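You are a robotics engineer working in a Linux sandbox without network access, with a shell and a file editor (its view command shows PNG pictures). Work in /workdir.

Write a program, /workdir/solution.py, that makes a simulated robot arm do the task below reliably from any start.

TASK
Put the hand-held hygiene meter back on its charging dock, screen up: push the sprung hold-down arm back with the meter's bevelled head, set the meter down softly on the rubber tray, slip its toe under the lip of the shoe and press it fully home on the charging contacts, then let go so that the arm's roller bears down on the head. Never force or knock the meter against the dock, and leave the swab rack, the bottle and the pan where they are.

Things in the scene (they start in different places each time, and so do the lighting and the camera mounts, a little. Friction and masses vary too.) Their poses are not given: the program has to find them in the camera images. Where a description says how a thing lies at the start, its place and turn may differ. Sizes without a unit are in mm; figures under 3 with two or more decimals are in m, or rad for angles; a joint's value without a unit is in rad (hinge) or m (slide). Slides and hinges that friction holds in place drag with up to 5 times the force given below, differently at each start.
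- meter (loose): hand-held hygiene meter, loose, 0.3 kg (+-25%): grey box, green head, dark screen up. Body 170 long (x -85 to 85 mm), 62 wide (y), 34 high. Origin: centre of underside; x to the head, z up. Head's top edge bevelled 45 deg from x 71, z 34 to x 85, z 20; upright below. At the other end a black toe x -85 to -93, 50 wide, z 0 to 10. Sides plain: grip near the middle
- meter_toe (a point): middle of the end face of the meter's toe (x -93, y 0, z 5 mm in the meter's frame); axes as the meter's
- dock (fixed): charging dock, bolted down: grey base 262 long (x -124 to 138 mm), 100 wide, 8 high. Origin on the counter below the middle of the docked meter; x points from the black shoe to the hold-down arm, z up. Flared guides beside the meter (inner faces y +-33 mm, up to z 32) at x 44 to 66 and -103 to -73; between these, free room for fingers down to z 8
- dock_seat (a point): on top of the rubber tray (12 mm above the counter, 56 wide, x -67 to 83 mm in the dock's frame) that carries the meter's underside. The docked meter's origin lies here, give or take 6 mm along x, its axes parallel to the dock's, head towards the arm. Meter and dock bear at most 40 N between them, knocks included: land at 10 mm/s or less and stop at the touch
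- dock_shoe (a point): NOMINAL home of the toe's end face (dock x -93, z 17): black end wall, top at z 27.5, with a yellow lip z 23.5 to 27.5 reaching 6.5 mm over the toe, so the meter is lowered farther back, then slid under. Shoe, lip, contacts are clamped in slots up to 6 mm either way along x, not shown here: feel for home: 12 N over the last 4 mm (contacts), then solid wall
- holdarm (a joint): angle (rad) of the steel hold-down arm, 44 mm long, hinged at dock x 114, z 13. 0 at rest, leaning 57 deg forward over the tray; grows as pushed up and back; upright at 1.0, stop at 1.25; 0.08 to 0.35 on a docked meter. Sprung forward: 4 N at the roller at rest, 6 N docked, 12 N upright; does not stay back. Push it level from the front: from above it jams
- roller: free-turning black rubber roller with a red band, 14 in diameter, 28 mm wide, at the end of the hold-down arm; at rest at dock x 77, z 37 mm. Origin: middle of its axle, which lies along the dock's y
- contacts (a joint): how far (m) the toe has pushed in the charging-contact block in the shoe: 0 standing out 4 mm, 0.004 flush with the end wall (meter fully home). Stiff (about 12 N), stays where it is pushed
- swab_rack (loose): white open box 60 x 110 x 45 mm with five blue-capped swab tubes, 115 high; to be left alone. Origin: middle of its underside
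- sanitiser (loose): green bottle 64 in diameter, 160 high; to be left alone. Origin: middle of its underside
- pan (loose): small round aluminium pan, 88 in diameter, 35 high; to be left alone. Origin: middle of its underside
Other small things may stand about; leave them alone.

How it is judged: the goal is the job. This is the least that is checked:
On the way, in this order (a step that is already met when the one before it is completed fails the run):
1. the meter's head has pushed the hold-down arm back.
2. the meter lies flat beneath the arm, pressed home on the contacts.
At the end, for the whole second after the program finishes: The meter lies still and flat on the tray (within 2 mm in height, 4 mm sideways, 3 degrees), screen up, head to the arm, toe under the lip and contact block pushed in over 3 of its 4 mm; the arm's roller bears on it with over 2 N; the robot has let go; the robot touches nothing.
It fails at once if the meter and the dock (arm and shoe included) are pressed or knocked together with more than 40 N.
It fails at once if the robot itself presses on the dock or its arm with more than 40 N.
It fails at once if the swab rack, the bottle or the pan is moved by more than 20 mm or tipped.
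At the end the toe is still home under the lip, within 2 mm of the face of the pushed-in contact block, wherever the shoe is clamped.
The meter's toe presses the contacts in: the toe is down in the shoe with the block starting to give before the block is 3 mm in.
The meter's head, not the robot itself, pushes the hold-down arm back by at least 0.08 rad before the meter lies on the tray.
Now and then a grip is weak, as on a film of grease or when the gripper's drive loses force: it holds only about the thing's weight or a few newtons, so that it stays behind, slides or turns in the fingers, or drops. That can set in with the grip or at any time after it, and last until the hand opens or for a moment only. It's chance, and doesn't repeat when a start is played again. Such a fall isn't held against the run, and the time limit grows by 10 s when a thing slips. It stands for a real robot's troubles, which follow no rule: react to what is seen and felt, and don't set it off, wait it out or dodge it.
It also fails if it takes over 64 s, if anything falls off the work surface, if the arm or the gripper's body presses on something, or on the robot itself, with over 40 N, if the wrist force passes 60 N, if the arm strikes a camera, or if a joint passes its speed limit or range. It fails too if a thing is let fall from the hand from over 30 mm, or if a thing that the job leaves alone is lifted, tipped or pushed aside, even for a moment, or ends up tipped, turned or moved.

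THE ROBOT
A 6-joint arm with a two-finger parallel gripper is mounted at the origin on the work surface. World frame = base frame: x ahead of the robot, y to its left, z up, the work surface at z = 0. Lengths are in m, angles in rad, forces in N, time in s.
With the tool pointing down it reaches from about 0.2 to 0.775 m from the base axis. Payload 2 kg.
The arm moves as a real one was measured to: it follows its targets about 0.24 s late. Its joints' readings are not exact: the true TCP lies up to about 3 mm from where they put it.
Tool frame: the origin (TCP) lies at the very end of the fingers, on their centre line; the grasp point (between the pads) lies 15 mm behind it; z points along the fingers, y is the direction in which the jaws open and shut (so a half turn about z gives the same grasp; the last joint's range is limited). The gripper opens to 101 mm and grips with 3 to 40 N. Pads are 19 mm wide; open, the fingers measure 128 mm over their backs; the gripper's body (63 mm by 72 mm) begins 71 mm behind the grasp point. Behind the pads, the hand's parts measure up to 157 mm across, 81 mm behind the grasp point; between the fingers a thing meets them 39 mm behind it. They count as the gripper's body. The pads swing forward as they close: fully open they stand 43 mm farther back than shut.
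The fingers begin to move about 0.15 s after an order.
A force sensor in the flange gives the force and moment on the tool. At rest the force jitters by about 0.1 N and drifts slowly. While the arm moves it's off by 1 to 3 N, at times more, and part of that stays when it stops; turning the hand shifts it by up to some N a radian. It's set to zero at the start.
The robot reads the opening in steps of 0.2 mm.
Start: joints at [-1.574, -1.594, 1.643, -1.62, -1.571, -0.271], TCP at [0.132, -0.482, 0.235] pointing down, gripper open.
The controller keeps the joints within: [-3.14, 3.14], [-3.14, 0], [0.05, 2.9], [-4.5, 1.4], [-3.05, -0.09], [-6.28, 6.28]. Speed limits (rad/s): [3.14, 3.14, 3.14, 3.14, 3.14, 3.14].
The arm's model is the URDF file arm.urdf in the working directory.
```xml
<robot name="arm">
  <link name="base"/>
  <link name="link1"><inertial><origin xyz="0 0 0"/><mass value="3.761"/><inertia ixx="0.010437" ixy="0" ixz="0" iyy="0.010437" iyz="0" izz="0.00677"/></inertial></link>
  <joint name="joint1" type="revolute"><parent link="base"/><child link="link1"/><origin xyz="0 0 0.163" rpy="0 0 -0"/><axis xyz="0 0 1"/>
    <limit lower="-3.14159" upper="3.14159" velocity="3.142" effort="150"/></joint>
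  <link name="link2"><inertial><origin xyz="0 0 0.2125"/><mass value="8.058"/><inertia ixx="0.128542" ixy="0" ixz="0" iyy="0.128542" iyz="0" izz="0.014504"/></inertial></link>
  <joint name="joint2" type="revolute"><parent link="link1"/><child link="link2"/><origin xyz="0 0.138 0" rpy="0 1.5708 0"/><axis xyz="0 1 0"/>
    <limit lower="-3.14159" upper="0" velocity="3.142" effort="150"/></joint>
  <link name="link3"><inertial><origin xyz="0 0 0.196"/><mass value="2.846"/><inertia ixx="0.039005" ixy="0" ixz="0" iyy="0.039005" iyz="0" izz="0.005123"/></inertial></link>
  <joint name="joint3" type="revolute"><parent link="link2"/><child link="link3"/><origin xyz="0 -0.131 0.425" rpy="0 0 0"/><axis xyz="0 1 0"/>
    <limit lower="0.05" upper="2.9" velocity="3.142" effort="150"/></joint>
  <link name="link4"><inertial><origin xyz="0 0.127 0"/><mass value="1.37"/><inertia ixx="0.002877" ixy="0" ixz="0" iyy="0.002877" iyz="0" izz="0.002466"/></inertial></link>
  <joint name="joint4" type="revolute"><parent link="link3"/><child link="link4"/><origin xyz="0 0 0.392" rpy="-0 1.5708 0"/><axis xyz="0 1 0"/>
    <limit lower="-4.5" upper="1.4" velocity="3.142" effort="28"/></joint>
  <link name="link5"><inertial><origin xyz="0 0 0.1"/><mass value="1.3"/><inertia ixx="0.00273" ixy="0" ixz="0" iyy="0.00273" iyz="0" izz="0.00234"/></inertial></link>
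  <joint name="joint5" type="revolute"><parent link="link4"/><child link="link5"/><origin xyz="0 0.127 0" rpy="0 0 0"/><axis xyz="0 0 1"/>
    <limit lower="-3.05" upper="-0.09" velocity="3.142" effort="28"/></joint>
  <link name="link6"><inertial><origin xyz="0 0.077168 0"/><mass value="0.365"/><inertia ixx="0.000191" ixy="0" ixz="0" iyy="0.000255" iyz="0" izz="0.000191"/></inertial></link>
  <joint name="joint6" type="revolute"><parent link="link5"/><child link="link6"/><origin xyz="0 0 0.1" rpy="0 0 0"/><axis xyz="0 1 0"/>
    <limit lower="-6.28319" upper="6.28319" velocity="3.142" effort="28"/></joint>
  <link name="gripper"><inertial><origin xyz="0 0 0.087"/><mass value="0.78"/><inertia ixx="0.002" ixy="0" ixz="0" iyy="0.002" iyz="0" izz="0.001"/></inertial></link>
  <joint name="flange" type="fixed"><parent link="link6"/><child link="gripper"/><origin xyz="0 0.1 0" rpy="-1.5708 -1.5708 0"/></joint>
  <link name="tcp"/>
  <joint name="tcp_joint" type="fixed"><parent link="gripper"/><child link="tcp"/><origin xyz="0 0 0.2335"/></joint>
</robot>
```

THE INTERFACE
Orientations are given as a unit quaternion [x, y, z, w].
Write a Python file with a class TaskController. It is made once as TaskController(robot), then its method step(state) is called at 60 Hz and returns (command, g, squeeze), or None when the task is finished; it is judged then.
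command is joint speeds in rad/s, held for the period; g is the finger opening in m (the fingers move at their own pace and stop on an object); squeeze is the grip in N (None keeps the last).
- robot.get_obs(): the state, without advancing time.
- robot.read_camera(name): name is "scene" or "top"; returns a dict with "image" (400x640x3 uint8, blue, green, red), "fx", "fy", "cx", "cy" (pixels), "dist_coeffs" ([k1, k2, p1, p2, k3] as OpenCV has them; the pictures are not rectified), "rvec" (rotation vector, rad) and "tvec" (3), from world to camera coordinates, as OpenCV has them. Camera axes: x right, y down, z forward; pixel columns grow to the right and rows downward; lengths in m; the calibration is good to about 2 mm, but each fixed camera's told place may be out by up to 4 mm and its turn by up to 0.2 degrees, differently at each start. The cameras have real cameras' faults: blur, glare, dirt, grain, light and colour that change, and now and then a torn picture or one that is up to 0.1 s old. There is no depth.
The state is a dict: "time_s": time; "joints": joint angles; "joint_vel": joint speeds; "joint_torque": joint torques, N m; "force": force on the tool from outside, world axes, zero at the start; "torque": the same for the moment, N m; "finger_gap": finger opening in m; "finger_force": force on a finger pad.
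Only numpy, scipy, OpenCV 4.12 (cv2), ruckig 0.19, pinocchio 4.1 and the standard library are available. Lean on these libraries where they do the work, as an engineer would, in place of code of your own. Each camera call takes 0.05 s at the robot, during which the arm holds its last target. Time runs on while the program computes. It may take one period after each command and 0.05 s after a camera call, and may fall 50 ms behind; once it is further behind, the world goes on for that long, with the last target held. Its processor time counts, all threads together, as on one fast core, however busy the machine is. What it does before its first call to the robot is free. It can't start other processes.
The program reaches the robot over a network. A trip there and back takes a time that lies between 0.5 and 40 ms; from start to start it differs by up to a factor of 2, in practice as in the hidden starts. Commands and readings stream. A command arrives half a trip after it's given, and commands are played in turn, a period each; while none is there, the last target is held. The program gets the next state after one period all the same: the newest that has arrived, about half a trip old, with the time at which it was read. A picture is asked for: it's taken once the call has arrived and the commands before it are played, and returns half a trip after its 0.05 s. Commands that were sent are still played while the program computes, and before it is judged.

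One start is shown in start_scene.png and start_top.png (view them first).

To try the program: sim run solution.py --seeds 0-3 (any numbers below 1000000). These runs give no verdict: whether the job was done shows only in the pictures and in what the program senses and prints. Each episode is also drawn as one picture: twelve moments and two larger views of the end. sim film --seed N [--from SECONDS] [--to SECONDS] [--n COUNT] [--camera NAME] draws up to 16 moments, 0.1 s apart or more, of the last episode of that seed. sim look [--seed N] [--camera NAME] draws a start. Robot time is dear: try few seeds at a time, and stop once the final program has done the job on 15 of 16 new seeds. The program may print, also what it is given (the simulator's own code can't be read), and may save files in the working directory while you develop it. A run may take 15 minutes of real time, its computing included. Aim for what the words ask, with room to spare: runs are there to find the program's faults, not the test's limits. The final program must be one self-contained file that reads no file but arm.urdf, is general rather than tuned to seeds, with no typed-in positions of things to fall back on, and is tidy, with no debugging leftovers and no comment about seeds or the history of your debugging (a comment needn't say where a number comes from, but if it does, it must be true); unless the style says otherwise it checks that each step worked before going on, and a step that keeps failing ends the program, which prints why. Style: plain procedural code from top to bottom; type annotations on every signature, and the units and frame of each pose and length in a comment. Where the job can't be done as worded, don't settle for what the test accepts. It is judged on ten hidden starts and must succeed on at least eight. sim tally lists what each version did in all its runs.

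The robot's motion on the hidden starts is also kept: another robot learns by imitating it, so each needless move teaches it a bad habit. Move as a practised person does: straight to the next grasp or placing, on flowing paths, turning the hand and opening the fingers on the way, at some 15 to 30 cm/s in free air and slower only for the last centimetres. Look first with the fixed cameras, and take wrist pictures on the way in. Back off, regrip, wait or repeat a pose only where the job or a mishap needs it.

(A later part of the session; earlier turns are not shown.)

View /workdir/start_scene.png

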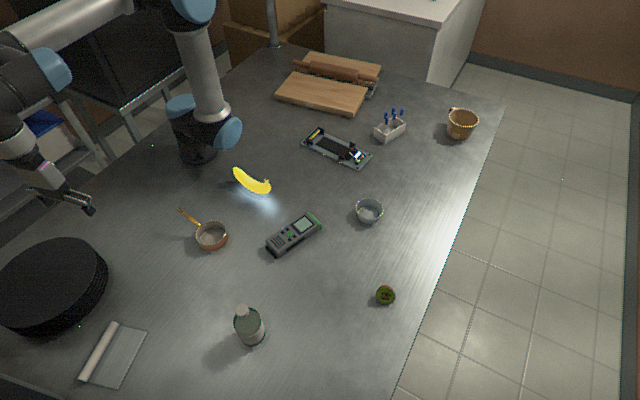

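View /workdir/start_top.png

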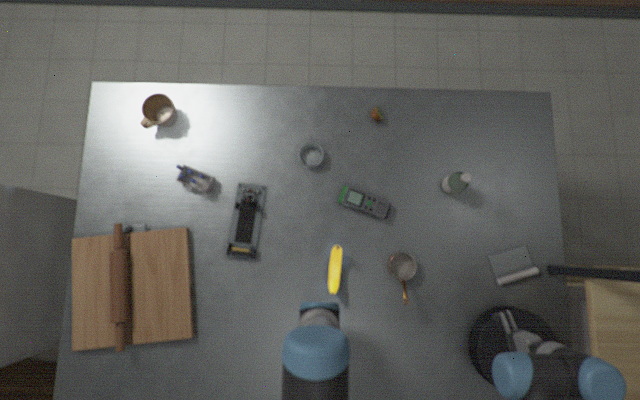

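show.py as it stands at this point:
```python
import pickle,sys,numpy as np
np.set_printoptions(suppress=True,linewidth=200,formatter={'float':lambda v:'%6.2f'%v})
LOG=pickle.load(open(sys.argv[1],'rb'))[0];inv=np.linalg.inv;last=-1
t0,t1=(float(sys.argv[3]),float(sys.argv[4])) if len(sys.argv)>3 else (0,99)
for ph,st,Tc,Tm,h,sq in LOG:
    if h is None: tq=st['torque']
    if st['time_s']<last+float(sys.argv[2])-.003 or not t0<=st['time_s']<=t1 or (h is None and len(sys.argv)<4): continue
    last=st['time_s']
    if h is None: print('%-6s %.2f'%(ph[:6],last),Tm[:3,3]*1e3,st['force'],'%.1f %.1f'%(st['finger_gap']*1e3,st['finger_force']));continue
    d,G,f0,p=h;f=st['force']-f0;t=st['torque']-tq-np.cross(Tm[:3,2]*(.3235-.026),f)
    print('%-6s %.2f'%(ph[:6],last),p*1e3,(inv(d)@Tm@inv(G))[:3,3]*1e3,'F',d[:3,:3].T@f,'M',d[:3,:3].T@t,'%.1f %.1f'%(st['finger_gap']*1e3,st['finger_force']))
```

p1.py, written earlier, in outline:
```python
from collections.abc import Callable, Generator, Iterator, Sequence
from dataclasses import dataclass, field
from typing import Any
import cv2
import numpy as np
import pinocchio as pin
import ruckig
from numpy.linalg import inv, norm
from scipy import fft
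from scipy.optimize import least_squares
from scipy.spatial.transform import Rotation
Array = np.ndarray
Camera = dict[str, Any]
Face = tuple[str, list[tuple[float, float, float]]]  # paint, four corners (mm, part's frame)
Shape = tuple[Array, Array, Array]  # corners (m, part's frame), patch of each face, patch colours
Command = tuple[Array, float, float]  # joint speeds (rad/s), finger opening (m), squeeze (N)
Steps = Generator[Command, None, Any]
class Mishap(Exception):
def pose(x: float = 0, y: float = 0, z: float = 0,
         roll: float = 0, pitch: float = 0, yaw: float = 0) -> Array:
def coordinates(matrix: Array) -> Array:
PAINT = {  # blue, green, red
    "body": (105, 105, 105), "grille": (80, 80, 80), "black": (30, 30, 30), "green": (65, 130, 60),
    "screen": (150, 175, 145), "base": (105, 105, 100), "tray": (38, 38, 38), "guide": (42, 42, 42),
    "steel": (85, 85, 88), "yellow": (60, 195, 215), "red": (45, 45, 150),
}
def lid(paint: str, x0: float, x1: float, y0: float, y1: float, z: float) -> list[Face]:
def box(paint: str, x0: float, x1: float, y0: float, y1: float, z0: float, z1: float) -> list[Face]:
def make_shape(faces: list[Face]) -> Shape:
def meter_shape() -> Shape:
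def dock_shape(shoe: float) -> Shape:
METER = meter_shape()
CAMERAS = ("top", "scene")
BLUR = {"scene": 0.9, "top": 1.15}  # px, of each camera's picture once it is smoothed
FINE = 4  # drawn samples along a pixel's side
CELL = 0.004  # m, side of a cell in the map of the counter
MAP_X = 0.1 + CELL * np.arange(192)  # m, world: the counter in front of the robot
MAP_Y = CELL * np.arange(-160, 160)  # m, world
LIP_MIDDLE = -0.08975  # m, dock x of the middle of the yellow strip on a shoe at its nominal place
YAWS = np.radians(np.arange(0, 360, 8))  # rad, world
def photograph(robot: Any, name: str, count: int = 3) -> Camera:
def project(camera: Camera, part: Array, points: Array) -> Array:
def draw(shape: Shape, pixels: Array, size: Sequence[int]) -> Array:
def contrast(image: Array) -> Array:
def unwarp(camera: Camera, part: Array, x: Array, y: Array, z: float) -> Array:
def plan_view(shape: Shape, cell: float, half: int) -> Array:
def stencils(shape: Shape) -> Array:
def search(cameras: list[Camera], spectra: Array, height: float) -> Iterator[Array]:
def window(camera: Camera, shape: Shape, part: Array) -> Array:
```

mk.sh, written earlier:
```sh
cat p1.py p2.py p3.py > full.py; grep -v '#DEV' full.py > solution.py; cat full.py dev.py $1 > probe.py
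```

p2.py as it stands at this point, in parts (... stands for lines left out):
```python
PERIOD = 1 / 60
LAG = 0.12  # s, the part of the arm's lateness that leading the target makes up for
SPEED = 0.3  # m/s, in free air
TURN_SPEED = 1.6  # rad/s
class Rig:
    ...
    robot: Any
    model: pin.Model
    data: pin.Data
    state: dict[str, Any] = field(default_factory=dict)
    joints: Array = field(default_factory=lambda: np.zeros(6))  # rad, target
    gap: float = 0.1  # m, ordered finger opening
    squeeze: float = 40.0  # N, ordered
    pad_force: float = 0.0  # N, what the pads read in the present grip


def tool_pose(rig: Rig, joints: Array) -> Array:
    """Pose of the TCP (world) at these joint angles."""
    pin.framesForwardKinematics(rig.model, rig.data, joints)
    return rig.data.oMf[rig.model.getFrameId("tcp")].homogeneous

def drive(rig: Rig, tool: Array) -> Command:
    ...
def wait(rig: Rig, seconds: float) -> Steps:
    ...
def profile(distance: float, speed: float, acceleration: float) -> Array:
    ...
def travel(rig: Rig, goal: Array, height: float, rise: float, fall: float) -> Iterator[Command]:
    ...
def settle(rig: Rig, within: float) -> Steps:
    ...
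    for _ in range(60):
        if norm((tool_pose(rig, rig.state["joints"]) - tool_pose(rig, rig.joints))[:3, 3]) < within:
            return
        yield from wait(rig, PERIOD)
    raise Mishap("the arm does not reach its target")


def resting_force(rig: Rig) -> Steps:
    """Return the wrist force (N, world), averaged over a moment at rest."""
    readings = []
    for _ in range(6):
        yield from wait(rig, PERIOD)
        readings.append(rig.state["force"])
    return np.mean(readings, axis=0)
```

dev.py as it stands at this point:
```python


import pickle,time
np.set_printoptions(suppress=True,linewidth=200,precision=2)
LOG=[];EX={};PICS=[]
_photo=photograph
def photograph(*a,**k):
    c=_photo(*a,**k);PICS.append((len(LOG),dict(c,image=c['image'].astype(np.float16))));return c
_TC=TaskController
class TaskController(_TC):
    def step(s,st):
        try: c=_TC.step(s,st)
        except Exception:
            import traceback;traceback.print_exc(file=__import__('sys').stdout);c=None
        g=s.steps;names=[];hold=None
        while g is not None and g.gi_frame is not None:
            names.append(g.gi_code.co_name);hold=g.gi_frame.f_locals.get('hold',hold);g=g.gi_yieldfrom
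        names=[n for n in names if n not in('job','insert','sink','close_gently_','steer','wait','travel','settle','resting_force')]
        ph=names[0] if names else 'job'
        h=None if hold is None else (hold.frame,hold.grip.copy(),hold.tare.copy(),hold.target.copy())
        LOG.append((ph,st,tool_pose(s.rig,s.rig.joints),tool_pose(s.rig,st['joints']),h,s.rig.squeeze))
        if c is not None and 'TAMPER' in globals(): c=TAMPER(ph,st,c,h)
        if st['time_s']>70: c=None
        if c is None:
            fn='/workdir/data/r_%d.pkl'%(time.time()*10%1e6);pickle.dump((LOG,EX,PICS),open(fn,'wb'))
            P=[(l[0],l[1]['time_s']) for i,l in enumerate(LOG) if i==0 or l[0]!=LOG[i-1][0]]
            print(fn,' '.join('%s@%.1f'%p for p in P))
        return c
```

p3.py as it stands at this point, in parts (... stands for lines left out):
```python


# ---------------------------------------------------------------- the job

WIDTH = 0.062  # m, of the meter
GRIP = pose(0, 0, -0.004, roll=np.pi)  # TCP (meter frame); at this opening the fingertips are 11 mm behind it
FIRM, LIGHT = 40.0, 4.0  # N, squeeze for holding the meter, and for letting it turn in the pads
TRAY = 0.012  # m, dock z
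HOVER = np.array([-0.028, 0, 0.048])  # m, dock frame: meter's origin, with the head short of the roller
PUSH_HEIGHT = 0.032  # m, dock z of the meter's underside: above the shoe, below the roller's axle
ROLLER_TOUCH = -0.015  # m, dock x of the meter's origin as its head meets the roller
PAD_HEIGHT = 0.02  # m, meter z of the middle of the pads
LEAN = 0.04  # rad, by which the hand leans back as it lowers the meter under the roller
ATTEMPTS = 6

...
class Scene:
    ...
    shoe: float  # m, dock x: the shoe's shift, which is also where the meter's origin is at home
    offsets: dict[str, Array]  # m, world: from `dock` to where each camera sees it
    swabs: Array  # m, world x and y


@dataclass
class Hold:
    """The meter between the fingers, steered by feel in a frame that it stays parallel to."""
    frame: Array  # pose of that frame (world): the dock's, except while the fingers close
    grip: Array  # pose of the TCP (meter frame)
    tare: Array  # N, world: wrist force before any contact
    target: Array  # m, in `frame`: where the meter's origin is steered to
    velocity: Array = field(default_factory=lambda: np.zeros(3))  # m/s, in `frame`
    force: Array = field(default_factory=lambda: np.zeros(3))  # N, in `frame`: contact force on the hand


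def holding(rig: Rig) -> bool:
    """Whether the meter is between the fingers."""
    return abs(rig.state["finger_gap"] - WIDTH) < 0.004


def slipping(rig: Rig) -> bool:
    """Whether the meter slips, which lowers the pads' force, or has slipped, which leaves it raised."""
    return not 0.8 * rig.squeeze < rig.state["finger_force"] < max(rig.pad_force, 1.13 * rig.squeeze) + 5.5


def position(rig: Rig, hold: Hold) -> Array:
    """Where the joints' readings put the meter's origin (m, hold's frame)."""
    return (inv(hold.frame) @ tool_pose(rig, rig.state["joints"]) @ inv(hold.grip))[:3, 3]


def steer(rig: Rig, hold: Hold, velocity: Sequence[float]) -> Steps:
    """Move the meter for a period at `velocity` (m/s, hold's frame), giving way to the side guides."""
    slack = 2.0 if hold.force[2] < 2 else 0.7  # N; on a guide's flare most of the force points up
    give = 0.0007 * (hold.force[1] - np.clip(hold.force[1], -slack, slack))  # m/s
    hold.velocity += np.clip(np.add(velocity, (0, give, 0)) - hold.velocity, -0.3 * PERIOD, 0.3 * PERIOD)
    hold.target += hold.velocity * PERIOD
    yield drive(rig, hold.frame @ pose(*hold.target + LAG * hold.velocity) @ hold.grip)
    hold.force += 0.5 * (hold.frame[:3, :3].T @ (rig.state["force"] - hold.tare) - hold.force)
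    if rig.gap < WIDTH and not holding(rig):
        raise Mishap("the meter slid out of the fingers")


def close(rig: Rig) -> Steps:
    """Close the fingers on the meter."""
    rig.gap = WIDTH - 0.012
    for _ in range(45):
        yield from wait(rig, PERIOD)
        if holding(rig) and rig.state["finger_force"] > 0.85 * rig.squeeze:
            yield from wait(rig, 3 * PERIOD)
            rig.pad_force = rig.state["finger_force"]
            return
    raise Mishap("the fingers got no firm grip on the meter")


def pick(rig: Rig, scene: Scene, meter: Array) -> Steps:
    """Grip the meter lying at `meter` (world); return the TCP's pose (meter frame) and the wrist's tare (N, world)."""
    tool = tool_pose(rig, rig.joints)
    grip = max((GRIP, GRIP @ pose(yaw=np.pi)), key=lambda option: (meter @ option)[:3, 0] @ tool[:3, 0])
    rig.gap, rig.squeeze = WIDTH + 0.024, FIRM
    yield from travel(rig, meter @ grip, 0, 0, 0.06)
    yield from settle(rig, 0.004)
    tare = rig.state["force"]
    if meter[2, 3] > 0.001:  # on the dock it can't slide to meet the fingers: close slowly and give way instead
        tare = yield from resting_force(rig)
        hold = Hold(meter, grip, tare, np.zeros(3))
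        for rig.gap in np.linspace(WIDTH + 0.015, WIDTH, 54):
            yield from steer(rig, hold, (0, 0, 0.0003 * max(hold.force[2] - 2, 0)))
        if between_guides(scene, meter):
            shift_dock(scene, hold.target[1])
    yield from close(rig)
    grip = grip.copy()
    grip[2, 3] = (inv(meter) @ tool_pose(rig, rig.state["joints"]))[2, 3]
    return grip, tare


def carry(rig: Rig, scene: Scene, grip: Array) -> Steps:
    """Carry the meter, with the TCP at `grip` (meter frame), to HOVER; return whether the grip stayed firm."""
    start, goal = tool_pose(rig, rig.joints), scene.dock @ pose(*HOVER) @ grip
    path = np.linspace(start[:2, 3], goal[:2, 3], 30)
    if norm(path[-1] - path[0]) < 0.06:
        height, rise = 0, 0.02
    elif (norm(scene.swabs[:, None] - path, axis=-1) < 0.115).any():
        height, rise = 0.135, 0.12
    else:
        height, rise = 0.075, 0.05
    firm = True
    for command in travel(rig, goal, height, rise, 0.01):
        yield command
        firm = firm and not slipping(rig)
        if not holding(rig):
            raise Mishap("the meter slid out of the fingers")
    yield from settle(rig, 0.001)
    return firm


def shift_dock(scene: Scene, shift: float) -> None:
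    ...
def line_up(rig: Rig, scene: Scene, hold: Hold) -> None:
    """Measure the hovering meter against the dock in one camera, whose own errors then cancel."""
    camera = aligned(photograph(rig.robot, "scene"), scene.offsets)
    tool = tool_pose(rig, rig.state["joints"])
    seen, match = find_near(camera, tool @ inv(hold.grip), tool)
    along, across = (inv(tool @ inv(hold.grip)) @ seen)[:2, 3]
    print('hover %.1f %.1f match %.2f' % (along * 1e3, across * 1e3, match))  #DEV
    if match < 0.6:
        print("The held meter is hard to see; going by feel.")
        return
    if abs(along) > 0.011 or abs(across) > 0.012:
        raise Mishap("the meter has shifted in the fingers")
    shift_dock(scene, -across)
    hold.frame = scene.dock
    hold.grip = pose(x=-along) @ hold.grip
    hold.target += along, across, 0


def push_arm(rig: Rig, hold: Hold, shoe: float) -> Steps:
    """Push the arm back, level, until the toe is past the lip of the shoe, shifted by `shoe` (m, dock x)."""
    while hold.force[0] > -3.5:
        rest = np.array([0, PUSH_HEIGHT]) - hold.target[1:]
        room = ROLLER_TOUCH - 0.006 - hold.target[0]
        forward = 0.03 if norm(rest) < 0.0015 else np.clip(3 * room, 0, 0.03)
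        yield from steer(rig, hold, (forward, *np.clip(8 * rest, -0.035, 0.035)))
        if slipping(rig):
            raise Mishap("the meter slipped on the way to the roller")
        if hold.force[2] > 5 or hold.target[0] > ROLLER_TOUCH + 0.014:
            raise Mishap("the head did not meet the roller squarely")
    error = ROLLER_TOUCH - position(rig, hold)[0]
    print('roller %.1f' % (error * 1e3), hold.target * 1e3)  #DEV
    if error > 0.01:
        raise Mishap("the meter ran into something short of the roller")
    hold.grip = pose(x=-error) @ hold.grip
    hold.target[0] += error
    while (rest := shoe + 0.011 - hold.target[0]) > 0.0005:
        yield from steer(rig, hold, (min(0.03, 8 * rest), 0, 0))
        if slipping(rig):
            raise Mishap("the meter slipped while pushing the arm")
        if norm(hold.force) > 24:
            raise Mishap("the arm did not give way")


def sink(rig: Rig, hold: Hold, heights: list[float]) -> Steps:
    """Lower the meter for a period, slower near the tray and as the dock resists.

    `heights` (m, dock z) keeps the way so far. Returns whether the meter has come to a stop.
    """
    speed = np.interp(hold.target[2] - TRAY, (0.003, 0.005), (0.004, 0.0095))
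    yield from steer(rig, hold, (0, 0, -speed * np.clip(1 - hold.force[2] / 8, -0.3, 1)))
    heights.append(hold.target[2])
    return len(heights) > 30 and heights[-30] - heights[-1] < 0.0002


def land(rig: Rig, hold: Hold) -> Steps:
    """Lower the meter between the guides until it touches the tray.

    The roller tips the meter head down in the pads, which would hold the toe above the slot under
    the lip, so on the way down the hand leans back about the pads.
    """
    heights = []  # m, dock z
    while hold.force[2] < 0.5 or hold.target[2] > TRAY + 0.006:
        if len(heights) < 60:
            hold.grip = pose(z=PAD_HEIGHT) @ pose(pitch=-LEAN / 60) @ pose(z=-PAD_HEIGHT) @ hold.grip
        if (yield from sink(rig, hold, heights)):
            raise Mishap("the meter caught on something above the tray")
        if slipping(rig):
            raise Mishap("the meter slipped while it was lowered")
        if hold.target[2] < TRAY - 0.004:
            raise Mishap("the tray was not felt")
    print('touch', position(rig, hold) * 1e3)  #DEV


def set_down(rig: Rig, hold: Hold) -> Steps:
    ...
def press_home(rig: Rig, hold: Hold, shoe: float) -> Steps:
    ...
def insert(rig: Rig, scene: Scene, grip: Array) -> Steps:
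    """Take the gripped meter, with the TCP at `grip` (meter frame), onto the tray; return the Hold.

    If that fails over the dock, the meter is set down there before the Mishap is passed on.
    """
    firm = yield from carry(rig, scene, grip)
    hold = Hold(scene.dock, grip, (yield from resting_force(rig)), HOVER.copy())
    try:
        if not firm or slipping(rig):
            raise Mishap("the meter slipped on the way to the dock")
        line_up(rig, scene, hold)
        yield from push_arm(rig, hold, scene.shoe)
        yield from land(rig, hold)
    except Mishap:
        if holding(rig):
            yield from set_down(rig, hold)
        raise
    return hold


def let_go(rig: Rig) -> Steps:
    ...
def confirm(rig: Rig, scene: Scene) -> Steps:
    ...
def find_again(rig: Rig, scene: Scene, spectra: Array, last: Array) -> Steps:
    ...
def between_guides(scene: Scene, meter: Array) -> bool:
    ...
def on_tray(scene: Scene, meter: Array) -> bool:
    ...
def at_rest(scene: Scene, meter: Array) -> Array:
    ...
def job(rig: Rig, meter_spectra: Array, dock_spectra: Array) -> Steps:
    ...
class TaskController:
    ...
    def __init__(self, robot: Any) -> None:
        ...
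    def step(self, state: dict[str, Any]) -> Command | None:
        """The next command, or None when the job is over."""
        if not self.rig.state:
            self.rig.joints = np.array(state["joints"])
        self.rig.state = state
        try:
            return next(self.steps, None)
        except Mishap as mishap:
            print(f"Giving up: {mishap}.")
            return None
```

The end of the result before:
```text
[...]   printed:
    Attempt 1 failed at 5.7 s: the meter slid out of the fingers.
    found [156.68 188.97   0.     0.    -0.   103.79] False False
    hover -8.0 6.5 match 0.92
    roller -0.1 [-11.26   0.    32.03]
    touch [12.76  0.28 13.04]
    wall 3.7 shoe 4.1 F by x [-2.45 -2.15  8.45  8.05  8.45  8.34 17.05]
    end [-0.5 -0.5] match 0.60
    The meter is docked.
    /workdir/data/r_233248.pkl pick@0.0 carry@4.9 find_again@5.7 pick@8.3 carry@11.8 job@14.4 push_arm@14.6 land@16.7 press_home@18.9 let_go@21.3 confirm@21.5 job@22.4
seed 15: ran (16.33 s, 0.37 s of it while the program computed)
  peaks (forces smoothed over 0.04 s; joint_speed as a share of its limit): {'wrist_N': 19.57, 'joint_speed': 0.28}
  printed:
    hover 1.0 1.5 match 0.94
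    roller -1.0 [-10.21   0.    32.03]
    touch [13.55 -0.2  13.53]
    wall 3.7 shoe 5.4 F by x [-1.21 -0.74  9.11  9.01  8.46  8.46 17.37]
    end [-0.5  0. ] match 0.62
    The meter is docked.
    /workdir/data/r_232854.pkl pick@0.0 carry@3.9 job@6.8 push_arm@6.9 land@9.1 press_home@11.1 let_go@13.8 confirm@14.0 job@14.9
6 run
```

```bash
cd /workdir; python show.py data/r_233200.pkl .1 9.3 12; python show.py data/r_233200.pkl .1 17.3 21.2; python show.py data/r_233248.pkl .08 4.8 5.8; cat > t11.py <<'E'
import pickle,sys
from p1 import *
SD=stencils(dock_shape(0));ims=[]
LOG,EX,PICS=pickle.load(open(sys.argv[1],'rb'));P=[(i,dict(c,image=c['image'].astype(np.float32))) for i,c in PICS]
dock,shoe,off=find_dock([P[0][1],P[1][1]],SD);print(off,shoe,[(coordinates(inv(dock)@fit_dock(c,dock)[0])*[1e3,1e3,1,1,1,57.3]).round(1) for _,c in P[:2]])
for k,(i,c) in enumerate(P[:10]):
    c=aligned(c,off);u=project(c,dock,np.array([0,0,.02])).astype(int);lo=u-(45,45)
    A=cv2.resize(np.clip(c['image'][lo[1]:lo[1]+90,lo[0]:lo[0]+90],0,255).astype(np.uint8),None,fx=4,fy=4,interpolation=cv2.INTER_CUBIC)
    if k<2: cv2.polylines(A,np.int32((project(c,dock,dock_shape(shoe)[0][[4,9]])-lo+.5)*4),1,(255,255,0))
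    ims.append(A)
ims+=[ims[0]*0]*(-len(ims)%5)
cv2.imwrite('/tmp/a.png',np.vstack([np.hstack(ims[k:k+5]) for k in range(0,len(ims),5)]))
E
python t11.py data/r_233200.pkl
```

View /tmp/a.png

```text
push_a 9.30 [  3.25  -0.07  32.02] [ -1.77  -0.29  31.23] F [-10.72  -1.99   1.05] M [  0.15  -0.16  -0.21] 61.2 46.3
push_a 9.40 [  4.46  -0.07  32.02] [  0.93  -0.34  31.16] F [ -9.92  -1.56  -0.71] M [  0.14  -0.11  -0.19] 61.2 46.1
land   9.50 [  4.92  -0.07  31.93] [  2.48  -0.35  31.10] F [ -9.48  -1.43  -2.17] M [  0.18  -0.03  -0.14] 61.2 46.0
land   9.60 [  4.92  -0.07  30.98] [  3.09  -0.36  30.95] F [ -9.03  -1.61  -1.83] M [  0.23   0.08  -0.15] 61.2 46.0
land   9.70 [  4.92  -0.07  30.03] [  3.14  -0.33  30.21] F [ -8.72  -1.67  -2.68] M [  0.33   0.13  -0.11] 61.2 45.9
land   9.80 [  4.92  -0.07  29.08] [  3.14  -0.35  29.27] F [ -8.27  -1.04  -3.20] M [  0.26   0.19  -0.08] 61.2 45.9
land   9.90 [  4.92  -0.07  28.13] [  3.11  -0.35  28.28] F [ -8.22  -0.81  -3.25] M [  0.25   0.16  -0.08] 61.2 45.8
land   10.00 [  4.92  -0.07  27.18] [  3.10  -0.36  27.30] F [ -7.62  -1.01  -3.85] M [  0.36   0.29  -0.06] 61.2 45.9
land   10.10 [  4.92  -0.07  26.23] [  3.10  -0.36  26.33] F [ -7.36  -0.12  -3.73] M [  0.18   0.31  -0.06] 61.2 46.1
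land   10.20 [  4.92  -0.07  25.28] [  3.11  -0.35  25.37] F [ -7.09   0.12  -4.33] M [  0.19   0.37  -0.10] 61.2 46.1
land   10.30 [  4.92  -0.07  24.33] [  3.16  -0.25  24.50] F [ -6.36   0.50  -2.44] M [  0.27   0.68  -0.31] 61.2 46.1
land   10.40 [  4.92  -0.07  23.38] [  3.24  -0.12  23.67] F [ -6.40   1.37  -1.83] M [  0.15   0.63  -0.41] 61.2 46.2
land   10.50 [  4.92  -0.05  22.43] [  3.29  -0.00  22.81] F [ -7.10   3.08  -0.45] M [  0.08   0.72  -0.61] 61.2 46.3
land   10.60 [  4.92  -0.01  21.51] [  3.50   0.07  21.98] F [ -5.55   2.46   0.66] M [  0.03   0.78  -0.43] 61.2 46.4
land   10.70 [  4.92   0.01  20.68] [  3.67   0.11  21.14] F [ -5.05   2.54   1.40] M [  0.03   0.95  -0.39] 61.2 46.4
land   10.80 [  4.92   0.02  19.91] [  3.78   0.15  20.35] F [ -5.38   2.11   1.52] M [  0.14   0.71  -0.35] 61.2 46.4
land   10.90 [  4.92   0.06  19.19] [  3.86   0.18  19.60] F [ -4.97   2.55   2.67] M [ -0.04   0.85  -0.35] 61.2 46.5
land   11.00 [  4.92   0.10  18.46] [  3.92   0.21  18.91] F [ -4.48   2.39   1.40] M [ -0.05   0.75  -0.29] 61.2 46.5
press_ 11.10 [  4.73   0.11  17.92] [  3.97   0.25  18.21] F [ -4.04   1.25   1.51] M [  0.19   0.76  -0.28] 61.2 46.5
press_ 11.20 [  4.13   0.11  17.94] [  3.92   0.26  17.66] F [ -3.73   1.93   2.11] M [  0.06   0.71  -0.29] 61.2 46.6
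press_ 11.30 [  3.53   0.11  17.94] [  3.52   0.27  17.55] F [ -2.69   2.13   0.38] M [  0.16   0.58  -0.31] 61.2 46.5
press_ 11.40 [  2.93   0.11  17.93] [  3.34   0.27  17.68] F [  0.49   1.97   0.62] M [  0.16   0.53  -0.30] 61.2 46.5
press_ 11.50 [  2.33   0.12  17.91] [  3.19   0.26  17.86] F [  3.61   2.20  -0.22] M [  0.10   0.42  -0.26] 61.2 46.5
press_ 11.60 [  1.73   0.14  17.91] [  3.06   0.26  18.04] F [  6.82   2.18   0.04] M [  0.09   0.36  -0.22] 61.2 46.5
press_ 11.70 [  1.13   0.15  17.91] [  2.92   0.25  18.23] F [ 10.27   2.04  -0.29] M [  0.10   0.34  -0.18] 61.2 46.4
press_ 11.80 [  0.53   0.15  17.91] [  2.79   0.26  18.42] F [ 13.91   2.32  -0.23] M [  0.01   0.40  -0.13] 61.2 46.4
press_ 11.90 [ -0.01   0.16  17.91] [  2.67   0.25  18.62] F [ 17.39   2.10  -0.80] M [  0.03   0.39  -0.08] 61.2 46.4
press_ 12.00 [  0.74   0.17  17.91] [  2.58   0.24  18.80] F [ 19.41   2.13  -0.91] M [  0.02   0.27  -0.04] 61.2 46.3
pick   17.31 [  0.00   0.00   0.00] [ -0.06   0.01   0.83] F [ -0.16  -0.47  -0.24] M [  0.12  -0.15   0.01] 86.1 0.0
pick   17.41 [  0.00   0.00   0.00] [ -0.02   0.01   0.37] F [  0.67  -0.46  -0.61] M [  0.12   0.06   0.03] 83.1 0.0
pick   17.51 [  0.00   0.00   0.00] [ -0.01  -0.01   0.16] F [  0.46  -1.26  -0.33] M [  0.33   0.02   0.02] 75.1 0.0
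pick   17.61 [  0.00   0.00   0.00] [ -0.00   0.00   0.07] F [ -0.08  -0.80  -0.43] M [  0.18  -0.13   0.02] 73.4 0.0
pick   17.71 [  0.00   0.00   0.00] [  0.00   0.01   0.03] F [  0.07  -1.28  -0.62] M [  0.35  -0.11   0.01] 71.7 0.0
pick   17.81 [  0.00   0.00   0.00] [ -0.00   0.00   0.01] F [  0.04  -0.88  -0.68] M [  0.24  -0.10   0.01] 70.1 0.0
pick   17.91 [  0.00   0.00   0.00] [  0.01   0.00   0.02] F [ -0.02  -1.00  -0.65] M [  0.26  -0.12   0.02] 68.4 0.0
pick   18.01 [  0.00   0.00   0.00] [  0.00   0.01   0.01] F [  0.13  -1.05  -0.29] M [  0.28  -0.07   0.02] 66.7 0.0
pick   18.11 [  0.00   0.00   0.00] [ -0.00   0.00   0.00] F [  0.17  -0.85  -0.52] M [  0.22  -0.07   0.01] 65.0 0.0
pick   18.21 [  0.00   0.00   0.00] [  0.02   0.22   0.10] F [ -1.18   1.23   1.54] M [  0.39  -0.21   0.02] 63.3 1.1
pick   18.31 [  0.00   0.00   0.00] [  0.03   0.84   0.56] F [ -1.98   4.92   0.42] M [  0.63  -0.21  -0.35] 61.2 46.3
carry  18.41 [  1.63   0.17  17.91] [ -7.67   0.30  19.77] F [ -2.02   5.03   3.04] M [  0.78  -0.54  -0.62] 61.2 46.3
carry  18.51 [  1.63   0.17  17.91] [ -7.74   0.18  19.93] F [  0.18   5.95  -2.73] M [  0.61  -0.40  -0.36] 61.2 45.6
carry  18.61 [  1.63   0.17  17.91] [ -8.03   0.07  22.36] F [  0.91   8.93 -11.41] M [  0.50  -0.56  -0.43] 61.0 49.3
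carry  18.71 [  1.63   0.17  17.91] [ -8.55  -0.40  29.15] F [ -5.70   4.52  -7.07] M [  0.22   0.13   0.35] 61.0 49.5
carry  18.81 [  1.63   0.17  17.91] [-10.92  -0.38  37.22] F [ -5.36   3.95  -5.08] M [ -0.09   0.42   0.29] 61.0 49.5
carry  18.91 [  1.63   0.17  17.91] [-16.78  -0.22  42.62] F [ -5.57   1.11  -1.48] M [  0.24   0.48   0.09] 61.0 49.9
carry  19.01 [  1.63   0.17  17.91] [-24.89  -0.12  45.18] F [ -0.64  -1.43  -1.41] M [  0.30  -0.38  -0.02] 61.0 50.1
carry  19.11 [  1.63   0.17  17.91] [-30.01  -0.04  46.71] F [ -0.77  -0.27   0.13] M [  0.11  -0.16  -0.01] 61.0 50.1
carry  19.21 [  1.63   0.17  17.91] [-33.07  -0.06  47.22] F [ -0.91  -0.06  -0.20] M [  0.02  -0.20  -0.00] 61.0 50.1
carry  19.31 [  1.63   0.17  17.91] [-34.47  -0.06  47.46] F [ -0.87  -0.48  -0.65] M [  0.14  -0.20  -0.01] 61.0 50.1
job    19.41 [  1.63   0.17  17.91] [-35.15  -0.11  47.50] F [ -0.66  -0.69  -0.64] M [  0.19  -0.15  -0.01] 61.0 50.1
push_a 19.59 [-18.50  -3.75  47.75] [-18.58  -4.13  47.72] F [  0.53   0.61   0.43] M [ -0.18   0.20  -0.00] 61.0 50.1
push_a 19.69 [-18.50  -1.79  45.08] [-18.62  -3.87  47.51] F [  0.74  -0.03   1.05] M [ -0.05   0.26   0.00] 61.0 50.1
push_a 19.79 [-18.50  -0.76  41.58] [-18.59  -2.36  45.55] F [ -0.00   0.16   1.13] M [ -0.05   0.04  -0.01] 61.0 50.1
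push_a 19.89 [-18.50  -0.32  38.08] [-18.64  -1.20  42.29] F [ -0.11   0.07   1.10] M [ -0.01   0.01  -0.01] 61.0 50.1
push_a 19.99 [-18.50  -0.14  34.82] [-18.68  -0.60  38.80] F [  0.63   0.53   1.75] M [ -0.15   0.24  -0.00] 61.0 50.1
push_a 20.09 [-18.42  -0.06  33.20] [-18.71  -0.35  35.49] F [  0.39   0.91   0.87] M [ -0.25   0.17  -0.02] 61.0 50.1
set_do 20.19 [-16.33  -0.03  32.54] [-18.48  -0.27  33.55] F [ -0.34  -1.29   6.97] M [ -0.22   0.61   0.11] 61.0 50.6
set_do 20.29 [-15.50  -0.03  31.93] [-17.11  -0.15  32.56] F [ -0.11   0.01   1.82] M [ -0.00   0.19  -0.01] 61.8 7.7
set_do 20.39 [-15.50  -0.03  31.21] [-15.96  -0.11  31.90] F [  0.12  -0.10   2.39] M [  0.06   0.23  -0.02] 61.8 7.3
set_do 20.49 [-15.50  -0.03  30.50] [-15.70  -0.08  31.21] F [  0.60   0.24   2.06] M [  0.06   0.24  -0.04] 61.8 7.0
set_do 20.59 [-15.50  -0.03  29.83] [-15.57  -0.07  30.57] F [  1.48   0.55   2.36] M [ -0.07   0.44  -0.04] 61.8 6.6
set_do 20.69 [-15.50  -0.03  29.16] [-15.55  -0.09  29.90] F [  1.35  -0.04   3.96] M [ -0.07   0.40  -0.09] 61.8 6.4
set_do 20.79 [-15.50  -0.08  28.97] [-15.44  -0.14  29.44] F [ -0.73  -2.76   9.02] M [ -0.01   0.33  -0.26] 62.0 6.6
set_do 20.89 [-15.50  -0.25  29.13] [-15.43  -0.24  29.21] F [ -1.26  -3.30   9.82] M [  0.05   0.26  -0.19] 62.0 6.2
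set_do 20.99 [-15.50  -0.37  29.21] [-15.44  -0.29  29.25] F [ -0.47  -1.30   6.99] M [ -0.03   0.21  -0.22] 62.0 6.0
set_do 21.09 [-15.50  -0.38  29.00] [-15.44  -0.36  29.27] F [  0.21  -0.53   6.02] M [ -0.01   0.25  -0.21] 62.0 5.9
set_do 21.19 [-15.50  -0.39  28.89] [-15.43  -0.35  29.20] F [ -0.68  -1.20   8.80] M [  0.02   0.27  -0.21] 62.0 6.1
pick   4.80 [640.91 129.25  -3.66] [ -0.15   0.61  -0.36] 70.5 0.0
pick   4.88 [641.10 129.27  -3.55] [  1.25   0.45   2.44] 61.2 45.2
carry  4.97 [641.25 129.27  -3.41] [ -0.35   0.66   5.75] 61.4 46.3
carry  5.05 [641.24 129.28  -3.38] [  1.07   0.56   3.50] 61.4 46.1
carry  5.13 [640.69 129.26  -2.93] [  0.41   0.41  -3.93] 61.2 45.4
carry  5.22 [640.43 129.26   0.95] [  0.29   0.07  -4.40] 61.2 45.4
carry  5.30 [640.50 129.25   9.77] [ -0.53   0.22  -5.94] 61.2 45.4
carry  5.38 [640.78 129.15  22.82] [  0.10  -0.39  -4.16] 61.2 45.4
carry  5.47 [640.56 128.41  37.97] [ -0.03  -0.16  -3.15] 61.2 45.4
carry  5.55 [638.82 125.42  52.45] [  1.44   0.30  -2.62] 61.4 34.0
carry  5.63 [634.61 118.96  62.63] [  1.03   1.24  -2.33] 61.4 24.1
find_a 5.72 [627.84 108.66  68.46] [  4.35   2.65   0.63] 55.9 0.0
find_a 5.80 [618.91  94.65  71.91] [ -0.54  -0.30   0.50] 50.0 0.0
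{'top': array([ 0.00520954, -0.00184599,  0.        ]), 'scene': array([-0.00520954,  0.00184599,  0.        ])} -0.005494034580244785 [array([ 6. ,  0.2,  0. ,  0. , -0. ,  1.1]), array([-5.6,  0.1,  0. ,  0. ,  0. , -0.8])]
```

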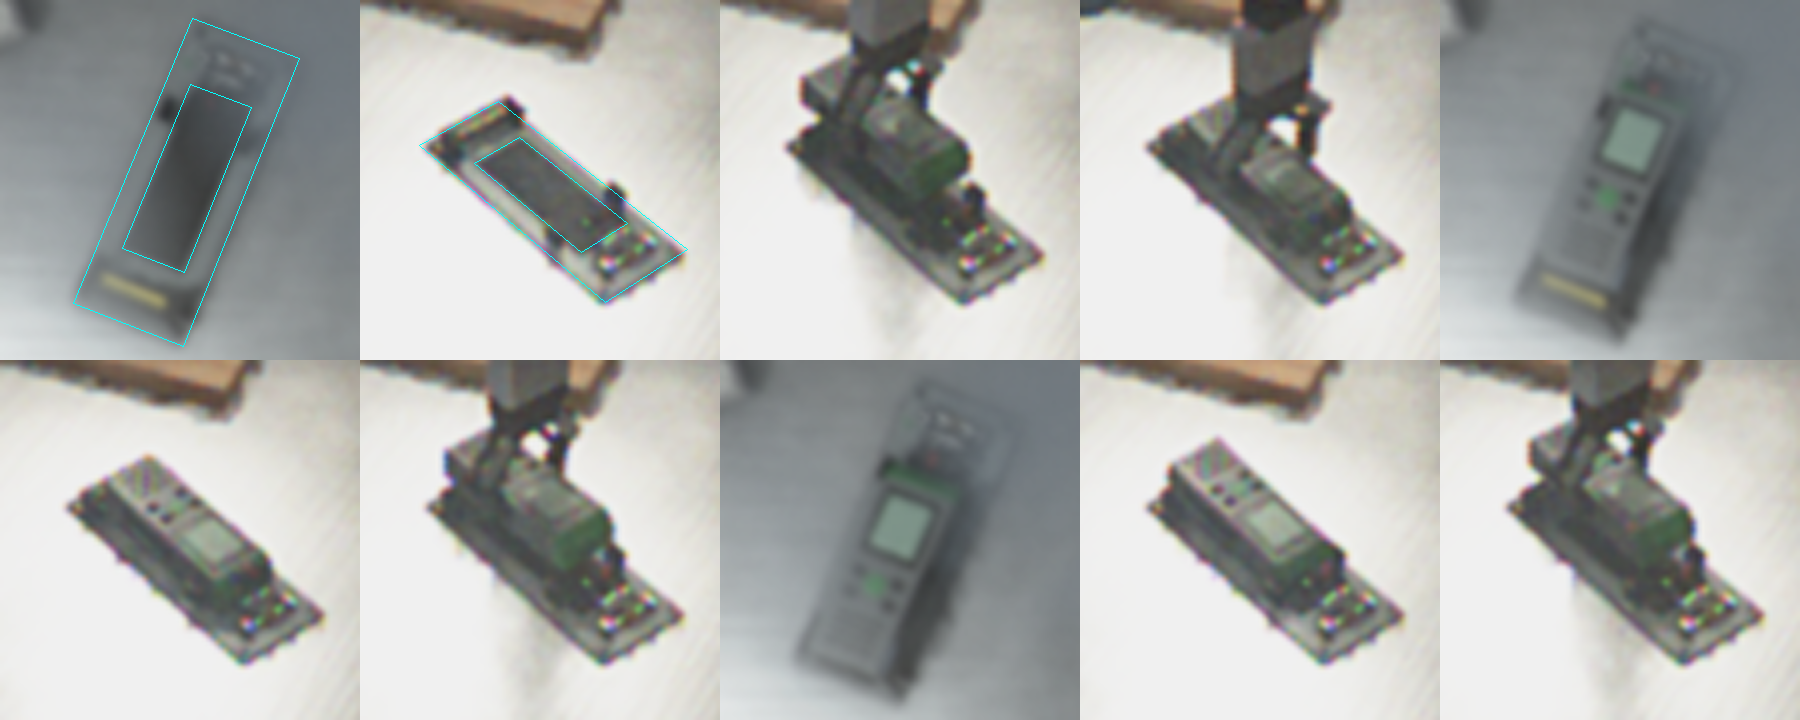

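```bash
cd /workdir; cat > t12.py <<'E'
import pickle,sys,numpy as np
for fn in sys.argv[1:]:
    LOG=pickle.load(open(fn,'rb'))[0];F=np.array([l[1]['finger_force'] for l in LOG]);ph=[l[0] for l in LOG];o=[];last=-99;mx=0
    for i in range(3,len(F)):
        if ph[i] in('carry','job','push_arm','land','press_home') and F[i-1]>30 and LOG[i][5]==40 and LOG[i-3][5]==40:
            d=F[i]-F[i-1]
            if abs(d)>.9:
                if i-last>10:o.append('%s@%.2f %s'%(ph[i],LOG[i][1]['time_s'],F[i-2:i+5].round(1)))
                last=i
            elif i-last>10: mx=max(mx,abs(d))
    print(fn,'%.2f'%mx,*o,sep='\n    ' if o else ' ')
E
python t12.py data/r_*
```

```text
data/r_215919.pkl
    0.25
    carry@5.11 [45.5 45.2 32.4 24.  21.  19.5 18.7]
data/r_217051.pkl
    0.33
    job@17.19 [47.5 47.5  0.   0.   0.   0.   0. ]
data/r_217085.pkl
    0.53
    job@16.34 [47.9 47.9  0.   0.   0.   0.   0. ]
data/r_221656.pkl
    0.29
    carry@4.78 [ 2.6 45.4 47.2 46.4 46.8 46.7 46.7]
data/r_221892.pkl
    0.38
    carry@4.03 [ 2.3 44.1 46.  45.5 45.7 45.6 45.6]
    press_home@18.64 [ 3.9 41.7 43.  42.6 42.8 42.8 42.7]
data/r_222264.pkl
    0.29
    carry@3.92 [ 2.6 45.1 46.6 45.9 46.3 46.2 46.2]
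    press_home@22.15 [ 3.3 43.1 45.3 44.8 44.9 44.9 44.9]
data/r_223344.pkl
    0.51
    carry@4.96 [ 1.7 44.6 46.7 46.1 46.3 46.3 46.3]
    press_home@20.88 [44.  43.6 30.8 17.7 10.5  7.8  6.7]
    press_home@29.99 [ 3.6 42.4 44.2 43.7 43.8 43.8 43.8]
    press_home@30.24 [43.9 43.8 32.2 27.  24.3 22.9 22.2]
    press_home@38.92 [ 3.6 42.5 44.4 43.9 44.  44.  44. ]
data/r_224822.pkl
    0.13
    carry@3.83 [ 2.1 41.5 43.3 42.8 43.  42.9 43. ]
data/r_224839.pkl
    0.40
    carry@4.79 [ 2.6 45.4 47.2 46.4 46.8 46.7 46.7]
data/r_225420.pkl
    0.19
    carry@4.96 [ 1.7 44.6 46.7 46.1 46.3 46.3 46.3]
    push_arm@8.84 [45.3 45.2 34.9 29.3 26.7 25.5 24.2]
    carry@17.69 [ 9.  39.3 40.8 40.8 40.7 40.7 40.7]
data/r_226163.pkl
    0.61
    carry@4.06 [ 2.3 44.1 46.  45.4 45.7 45.6 45.6]
    push_arm@8.85 [46.8 46.6 54.1 53.8 53.8 53.8 53.8]
    carry@15.85 [15.8 38.6 39.7 39.9 39.9 39.9 39.9]
    carry@16.58 [44.3 44.3 48.2 48.5 42.  35.2 31.9]
    carry@23.30 [38.6 38.8 39.8 40.6 41.1 41.7 42.5]
    carry@33.59 [16.3 31.2 33.2 33.4 33.4 33.4 33.4]
data/r_228821.pkl 0.38
data/r_228843.pkl 0.29
data/r_228889.pkl 0.49
data/r_229347.pkl
    0.59
    carry@4.85 [42.8 43.4 44.4 44.6 44.6 44.6 44.6]
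data/r_229413.pkl 0.38
data/r_232177.pkl
    0.69
    carry@5.04 [42.6 43.3 44.4 44.6 44.6 44.6 44.6]
data/r_232291.pkl 0.40
data/r_232303.pkl 0.43
data/r_232854.pkl 0.41
data/r_233200.pkl
    0.83
    carry@18.61 [46.  46.  49.3 49.4 49.4 49.4 49.4]
    carry@27.17 [40.1 40.9 42.3 43.7 44.1 44.1 44.1]
data/r_233248.pkl
    0.65
    carry@5.53 [44.3 43.7 38.4 34.  31.9 30.5 28.8]
```

```bash
cd /workdir; python - <<'E'
s=open('p2.py').read()
s=s.replace('''    pad_force: float = 0.0  # N, what the pads read in the present grip
''','''    slipped: bool = False  # whether the pads' force has jumped or sagged since the fingers closed
''')
a=s.index('def resting_force(')
s=s[:a]+'''def wrench(rig: Rig) -> Array:
    """The wrist's force (N) and moment (N m) as two rows, in world axes."""
    return np.array([rig.state["force"], rig.state["torque"]])


def resting_wrench(rig: Rig) -> Steps:
    """Return the wrench, averaged over a moment at rest."""
    readings = []
    for _ in range(6):
        yield from wait(rig, PERIOD)
        readings.append(wrench(rig))
    return np.mean(readings, axis=0)
'''
open('p2.py','w').write(s)
s=open('p3.py').read()
s=s.replace('resting_force','resting_wrench')
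a=s.index('def slipping(');b=s.index('def position(')
s=s[:a]+s[b:]
s=s.replace('''            rig.pad_force = rig.state["finger_force"]
''','''            rig.slipped = False
''').replace('''    firm = True
''','').replace('''        firm = firm and not slipping(rig)
''','').replace('''    return firm
''','').replace('; return whether the grip stayed firm','').replace('firm = yield from carry','yield from carry').replace('if not firm or slipping(rig)','if rig.slipped').replace('slipping(rig)','rig.slipped')
s=s.replace('''        self.rig.state = state
''','''        elif abs(state["finger_force"] - self.rig.state["finger_force"]) > SLIP_STEP or state["finger_force"] < 0.7 * FIRM:
            self.rig.slipped = True
        self.rig.state = state
''').replace('TRAY = 0.012','SLIP_STEP = 2.4  # N, a change in the pads\' force within one period that only a slip causes\nTRAY = 0.012')
s=s.replace('''    tare: Array  # N, world: wrist force before any contact
''','''    tare: Array  # N and N m, world: the wrench before any contact
''').replace('''contact force on the hand
''','''contact force on the hand
    twist: float = 0.0  # N m, contact moment about the z axis of `frame`
    yaw: float = 0.0  # rad, in `frame`: how far the hand has given way to that moment
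''').replace("steered by feel in a frame that it stays parallel to","steered by feel in a frame that it lies along")
a=s.index('    slack = ');b=s.index('    if rig.gap < WIDTH and')
s=s[:a]+'''    slack = 2.0 if hold.force[2] < 0 else 1.0  # N; on a guide's flare most of the force points up
    give = 0.0007 * (hold.force[1] - np.clip(hold.force[1], -slack, slack))  # m/s
    hold.velocity += np.clip(np.add(velocity, (0, give, 0)) - hold.velocity, -0.3 * PERIOD, 0.3 * PERIOD)
    hold.target += hold.velocity * PERIOD
    hold.yaw += 0.06 * (hold.twist - np.clip(hold.twist, -0.18, 0.18)) * PERIOD
    yield drive(rig, hold.frame @ pose(*hold.target + LAG * hold.velocity, yaw=hold.yaw) @ hold.grip)
    force, moment = (wrench(rig) - hold.tare) @ hold.frame[:3, :3]
    hold.force += 0.5 * (force - hold.force)
    hold.twist += 0.5 * (moment[2] - hold.twist)
'''+s[b:]
s=s.replace('tare = rig.state["force"]','tare = wrench(rig)').replace("the wrist's tare (N, world)","the wrench before gripping")
s=s.replace('''    yield from steer(rig, hold, (0, 0, -speed * np.clip(1 - hold.force[2] / 8, -0.3, 1)))
    heights.append(hold.target[2])
    return len(heights) > 30 and heights[-30] - heights[-1] < 0.0002
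''','''    ease = np.interp(abs(hold.twist), (0.25, 0.5), (1, 0.15))  # an end that rides on a flare needs time to slide off
    yield from steer(rig, hold, (0, 0, -speed * np.clip(1 - hold.force[2] / 8, -0.3, ease)))
    heights.append(hold.target[2])
    return len(heights) > 36 and heights[-36] - heights[-1] < 0.0002
''')
s=s.replace('hold.target[2] > TRAY + 0.006:','hold.target[2] > TRAY + 0.005:').replace('abs(along) > 0.011 or abs(across) > 0.012','max(abs(along), abs(across)) > 0.0135').replace('[-0.028, 0, 0.048]','[-0.03, 0, 0.048]').replace('np.clip(3 * room, 0, 0.03)','np.clip(6 * room, -0.03, 0.03)')
open('p3.py','w').write(s)
E
sed -i 's/resting_force/resting_wrench/; s/hold.tare.copy()/hold.tare[0].copy()/' dev.py; sh mk.sh; sim run probe.py --seeds 0,16-19 | grep -v drawn | tee /tmp/o.txt; python show.py $(grep -o '/workdir/data/r_[0-9]*.pkl' /tmp/o.txt|head -1) .13 9.5 12.5
```

```text
seed 0: ran (17.06 s, 0.17 s of it while the program computed)
  peaks (forces smoothed over 0.04 s; joint_speed as a share of its limit): {'wrist_N': 21.61, 'joint_speed': 0.6}
  printed:
    hover -4.5 3.5 match 0.73
    roller -2.3 [-8.99  0.   32.03]
    touch [ 3.53  0.79 12.4 ]
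    wall -4.8 shoe -5.6 F by x [-1.73 -1.08  8.04  7.57  8.43  8.1  17.36]
    end [-1.  0.] match 0.41
    The meter is docked.
    /workdir/data/r_234536.pkl pick@0.0 carry@4.5 job@7.4 push_arm@7.5 land@9.3 press_home@12.2 let_go@14.5 confirm@14.7 job@15.6
seed 16: ran (17.47 s, 0.52 s of it while the program computed)
  peaks (forces smoothed over 0.04 s; joint_speed as a share of its limit): {'wrist_N': 20.23, 'joint_speed': 0.3}
  printed:
    hover 1.0 1.5 match 0.92
    roller -1.6 [-9.46  0.   32.03]
    touch [ 7.02  0.14 13.39]
    wall -3.6 shoe -2.3 F by x [-0.9  -0.04  9.03  9.05  8.92  8.71 17.28]
    end [ 0.5 -0.5] match 0.53
    The meter is docked.
    /workdir/data/r_234560.pkl pick@0.0 carry@5.3 job@8.2 push_arm@8.3 land@10.2 press_home@12.4 let_go@14.9 confirm@15.2 job@16.0
seed 17: ran (16.07 s, 0.21 s of it while the program computed)
  peaks (forces smoothed over 0.04 s; joint_speed as a share of its limit): {'wrist_N': 20.66, 'joint_speed': 0.23}
  printed:
    hover 1.5 4.0 match 0.80
    roller -0.3 [-10.94   0.    32.05]
    touch [ 9.39  0.29 13.05]
    wall -1.4 shoe 0.1 F by x [-0.59 -0.32  7.77  7.48  7.72  7.9  17.08]
    end [-1.5 -0.5] match 0.43
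    The meter is docked.
    /workdir/data/r_234603.pkl pick@0.0 carry@3.6 job@6.4 push_arm@6.5 land@8.4 press_home@10.9 let_go@13.5 confirm@13.8 job@14.6
seed 18: ran (28.79 s, 1.04 s of it while the program computed)
  peaks (forces smoothed over 0.04 s; joint_speed as a share of its limit): {'wrist_N': 20.54, 'joint_speed': 0.4}
  printed:
    hover -1.0 3.5 match 0.94
    roller -0.6 [-10.57   0.    32.04]
    Attempt 1 failed at 11.5 s: the meter slipped while pushing the arm.
    found [-17.33   0.04  20.04   0.     5.08  -0.34] True False
    hover 0.5 -0.5 match 0.94
    roller -0.9 [-10.48   0.    32.04]
    touch [10.78 -0.03 13.33]
    wall 0.8 shoe 1.5 F by x [-3.02 -2.21  8.09  7.64  7.09  7.27 17.18]
    end [-0.5  0. ] match 0.58
    The meter is docked.
    /workdir/data/r_234992.pkl pick@0.0 carry@5.0 job@7.7 push_arm@7.8 set_down@9.6 find_again@11.5 pick@14.0 carry@18.6 job@19.4 push_arm@19.5 land@21.5 press_home@23.7 let_go@26.2 confirm@26.4 job@27.3
seed 19: ran (18.77 s, 0.3 s of it while the program computed)
  peaks (forces smoothed over 0.04 s; joint_speed as a share of its limit): {'wrist_N': 19.54, 'joint_speed': 0.3}
  printed:
    hover 1.5 5.0 match 0.92
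    roller -1.2 [-9.94  0.   32.04]
    touch [ 5.28  0.13 13.01]
    wall -6.1 shoe -4.0 F by x [-1.2  -1.04  8.86  9.09  9.12  8.78 17.04]
    end [-1.  0.] match 0.66
    The meter is docked.
    /workdir/data/r_235157.pkl pick@0.0 carry@5.4 job@9.3 push_arm@9.4 land@11.2 press_home@13.6 let_go@16.2 confirm@16.4 job@17.3
5 run
land   9.50 [  4.87  -0.15  29.73] [  3.09  -0.35  29.94] F [ -8.53   0.31  -3.02] M [  0.00   0.17  -0.05] 61.2 45.9
land   9.63 [  4.87  -0.15  28.46] [  3.07  -0.37  28.65] F [ -7.80   0.50  -3.46] M [  0.04   0.31  -0.05] 61.2 45.8
land   9.77 [  4.87  -0.15  27.19] [  3.05  -0.37  27.34] F [ -7.74   0.28  -3.78] M [  0.16   0.25  -0.01] 61.2 45.9
land   9.90 [  4.87  -0.15  25.93] [  3.04  -0.37  26.03] F [ -7.20   0.76  -4.03] M [  0.08   0.35  -0.00] 61.2 46.1
land   10.03 [  4.87  -0.15  24.66] [  3.07  -0.31  24.79] F [ -7.07   1.54  -3.65] M [  0.04   0.46  -0.17] 61.2 46.1
land   10.17 [  4.87  -0.12  23.62] [  3.18  -0.15  23.69] F [ -6.75   2.96  -1.02] M [ -0.13   0.69  -0.44] 61.2 46.2
land   10.30 [  4.87  -0.03  23.29] [  3.24   0.01  22.85] F [ -5.55   2.81  -0.93] M [  0.11   0.94  -0.45] 61.2 46.3
land   10.43 [  4.87   0.09  22.91] [  3.39   0.10  22.54] F [ -6.09   2.64   0.43] M [ -0.02   0.99  -0.37] 61.2 46.4
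land   10.57 [  4.87   0.23  21.75] [  3.52   0.17  22.06] F [ -5.88   2.26   0.49] M [ -0.03   0.86  -0.17] 61.2 46.3
land   10.70 [  4.87   0.35  20.63] [  3.65   0.28  21.03] F [ -4.78   2.18   1.55] M [ -0.19   1.05  -0.11] 61.2 46.4
land   10.83 [  4.87   0.41  19.61] [  3.74   0.36  19.99] F [ -5.21   1.48   2.37] M [ -0.12   0.87  -0.14] 61.2 46.4
land   10.97 [  4.87   0.54  18.86] [  3.58   0.58  18.79] F [ -5.30   4.47  -3.41] M [  0.02   0.42  -0.60] 61.2 46.1
land   11.10 [  4.87   0.71  18.67] [  3.56   0.66  18.10] F [ -5.42   2.80  -2.98] M [  0.17   0.52  -0.55] 61.2 46.1
land   11.23 [  4.87   0.76  18.11] [  3.54   0.69  17.79] F [ -5.82   2.44  -3.72] M [  0.01   0.37  -0.31] 61.2 46.1
land   11.37 [  4.87   0.77  16.85] [  3.49   0.69  17.06] F [ -6.49   1.53  -4.01] M [  0.14   0.19  -0.04] 61.2 46.1
land   11.50 [  4.87   0.77  15.82] [  3.47   0.68  15.87] F [ -6.07   2.00  -4.71] M [  0.04   0.23   0.06] 61.2 46.1
land   11.63 [  4.87   0.79  15.11] [  3.47   0.70  14.87] F [ -5.93   2.06  -3.44] M [  0.06   0.26   0.08] 61.2 46.1
land   11.77 [  4.87   0.80  14.57] [  3.50   0.72  14.17] F [ -5.42   2.02  -3.84] M [  0.05   0.37   0.06] 61.2 46.1
land   11.90 [  4.87   0.82  14.03] [  3.51   0.73  13.63] F [ -4.81   2.25  -4.04] M [ -0.04   0.52   0.06] 61.2 46.1
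land   12.03 [  4.87   0.84  13.50] [  3.52   0.72  13.09] F [ -4.81   1.75  -4.16] M [  0.07   0.50   0.05] 61.2 46.1
land   12.17 [  4.87   0.84  12.97] [  3.53   0.76  12.63] F [ -6.70   1.06  -1.24] M [  0.05   0.28   0.02] 61.2 46.4
press_ 12.30 [  4.48   0.84  12.71] [  3.54   0.80  12.26] F [ -9.38   0.11   2.48] M [  0.02  -0.04  -0.02] 61.2 46.7
press_ 12.43 [  3.68   0.84  12.75] [  3.42   0.83  12.24] F [ -5.21   0.86   0.85] M [  0.00  -0.04  -0.04] 61.2 46.6
```

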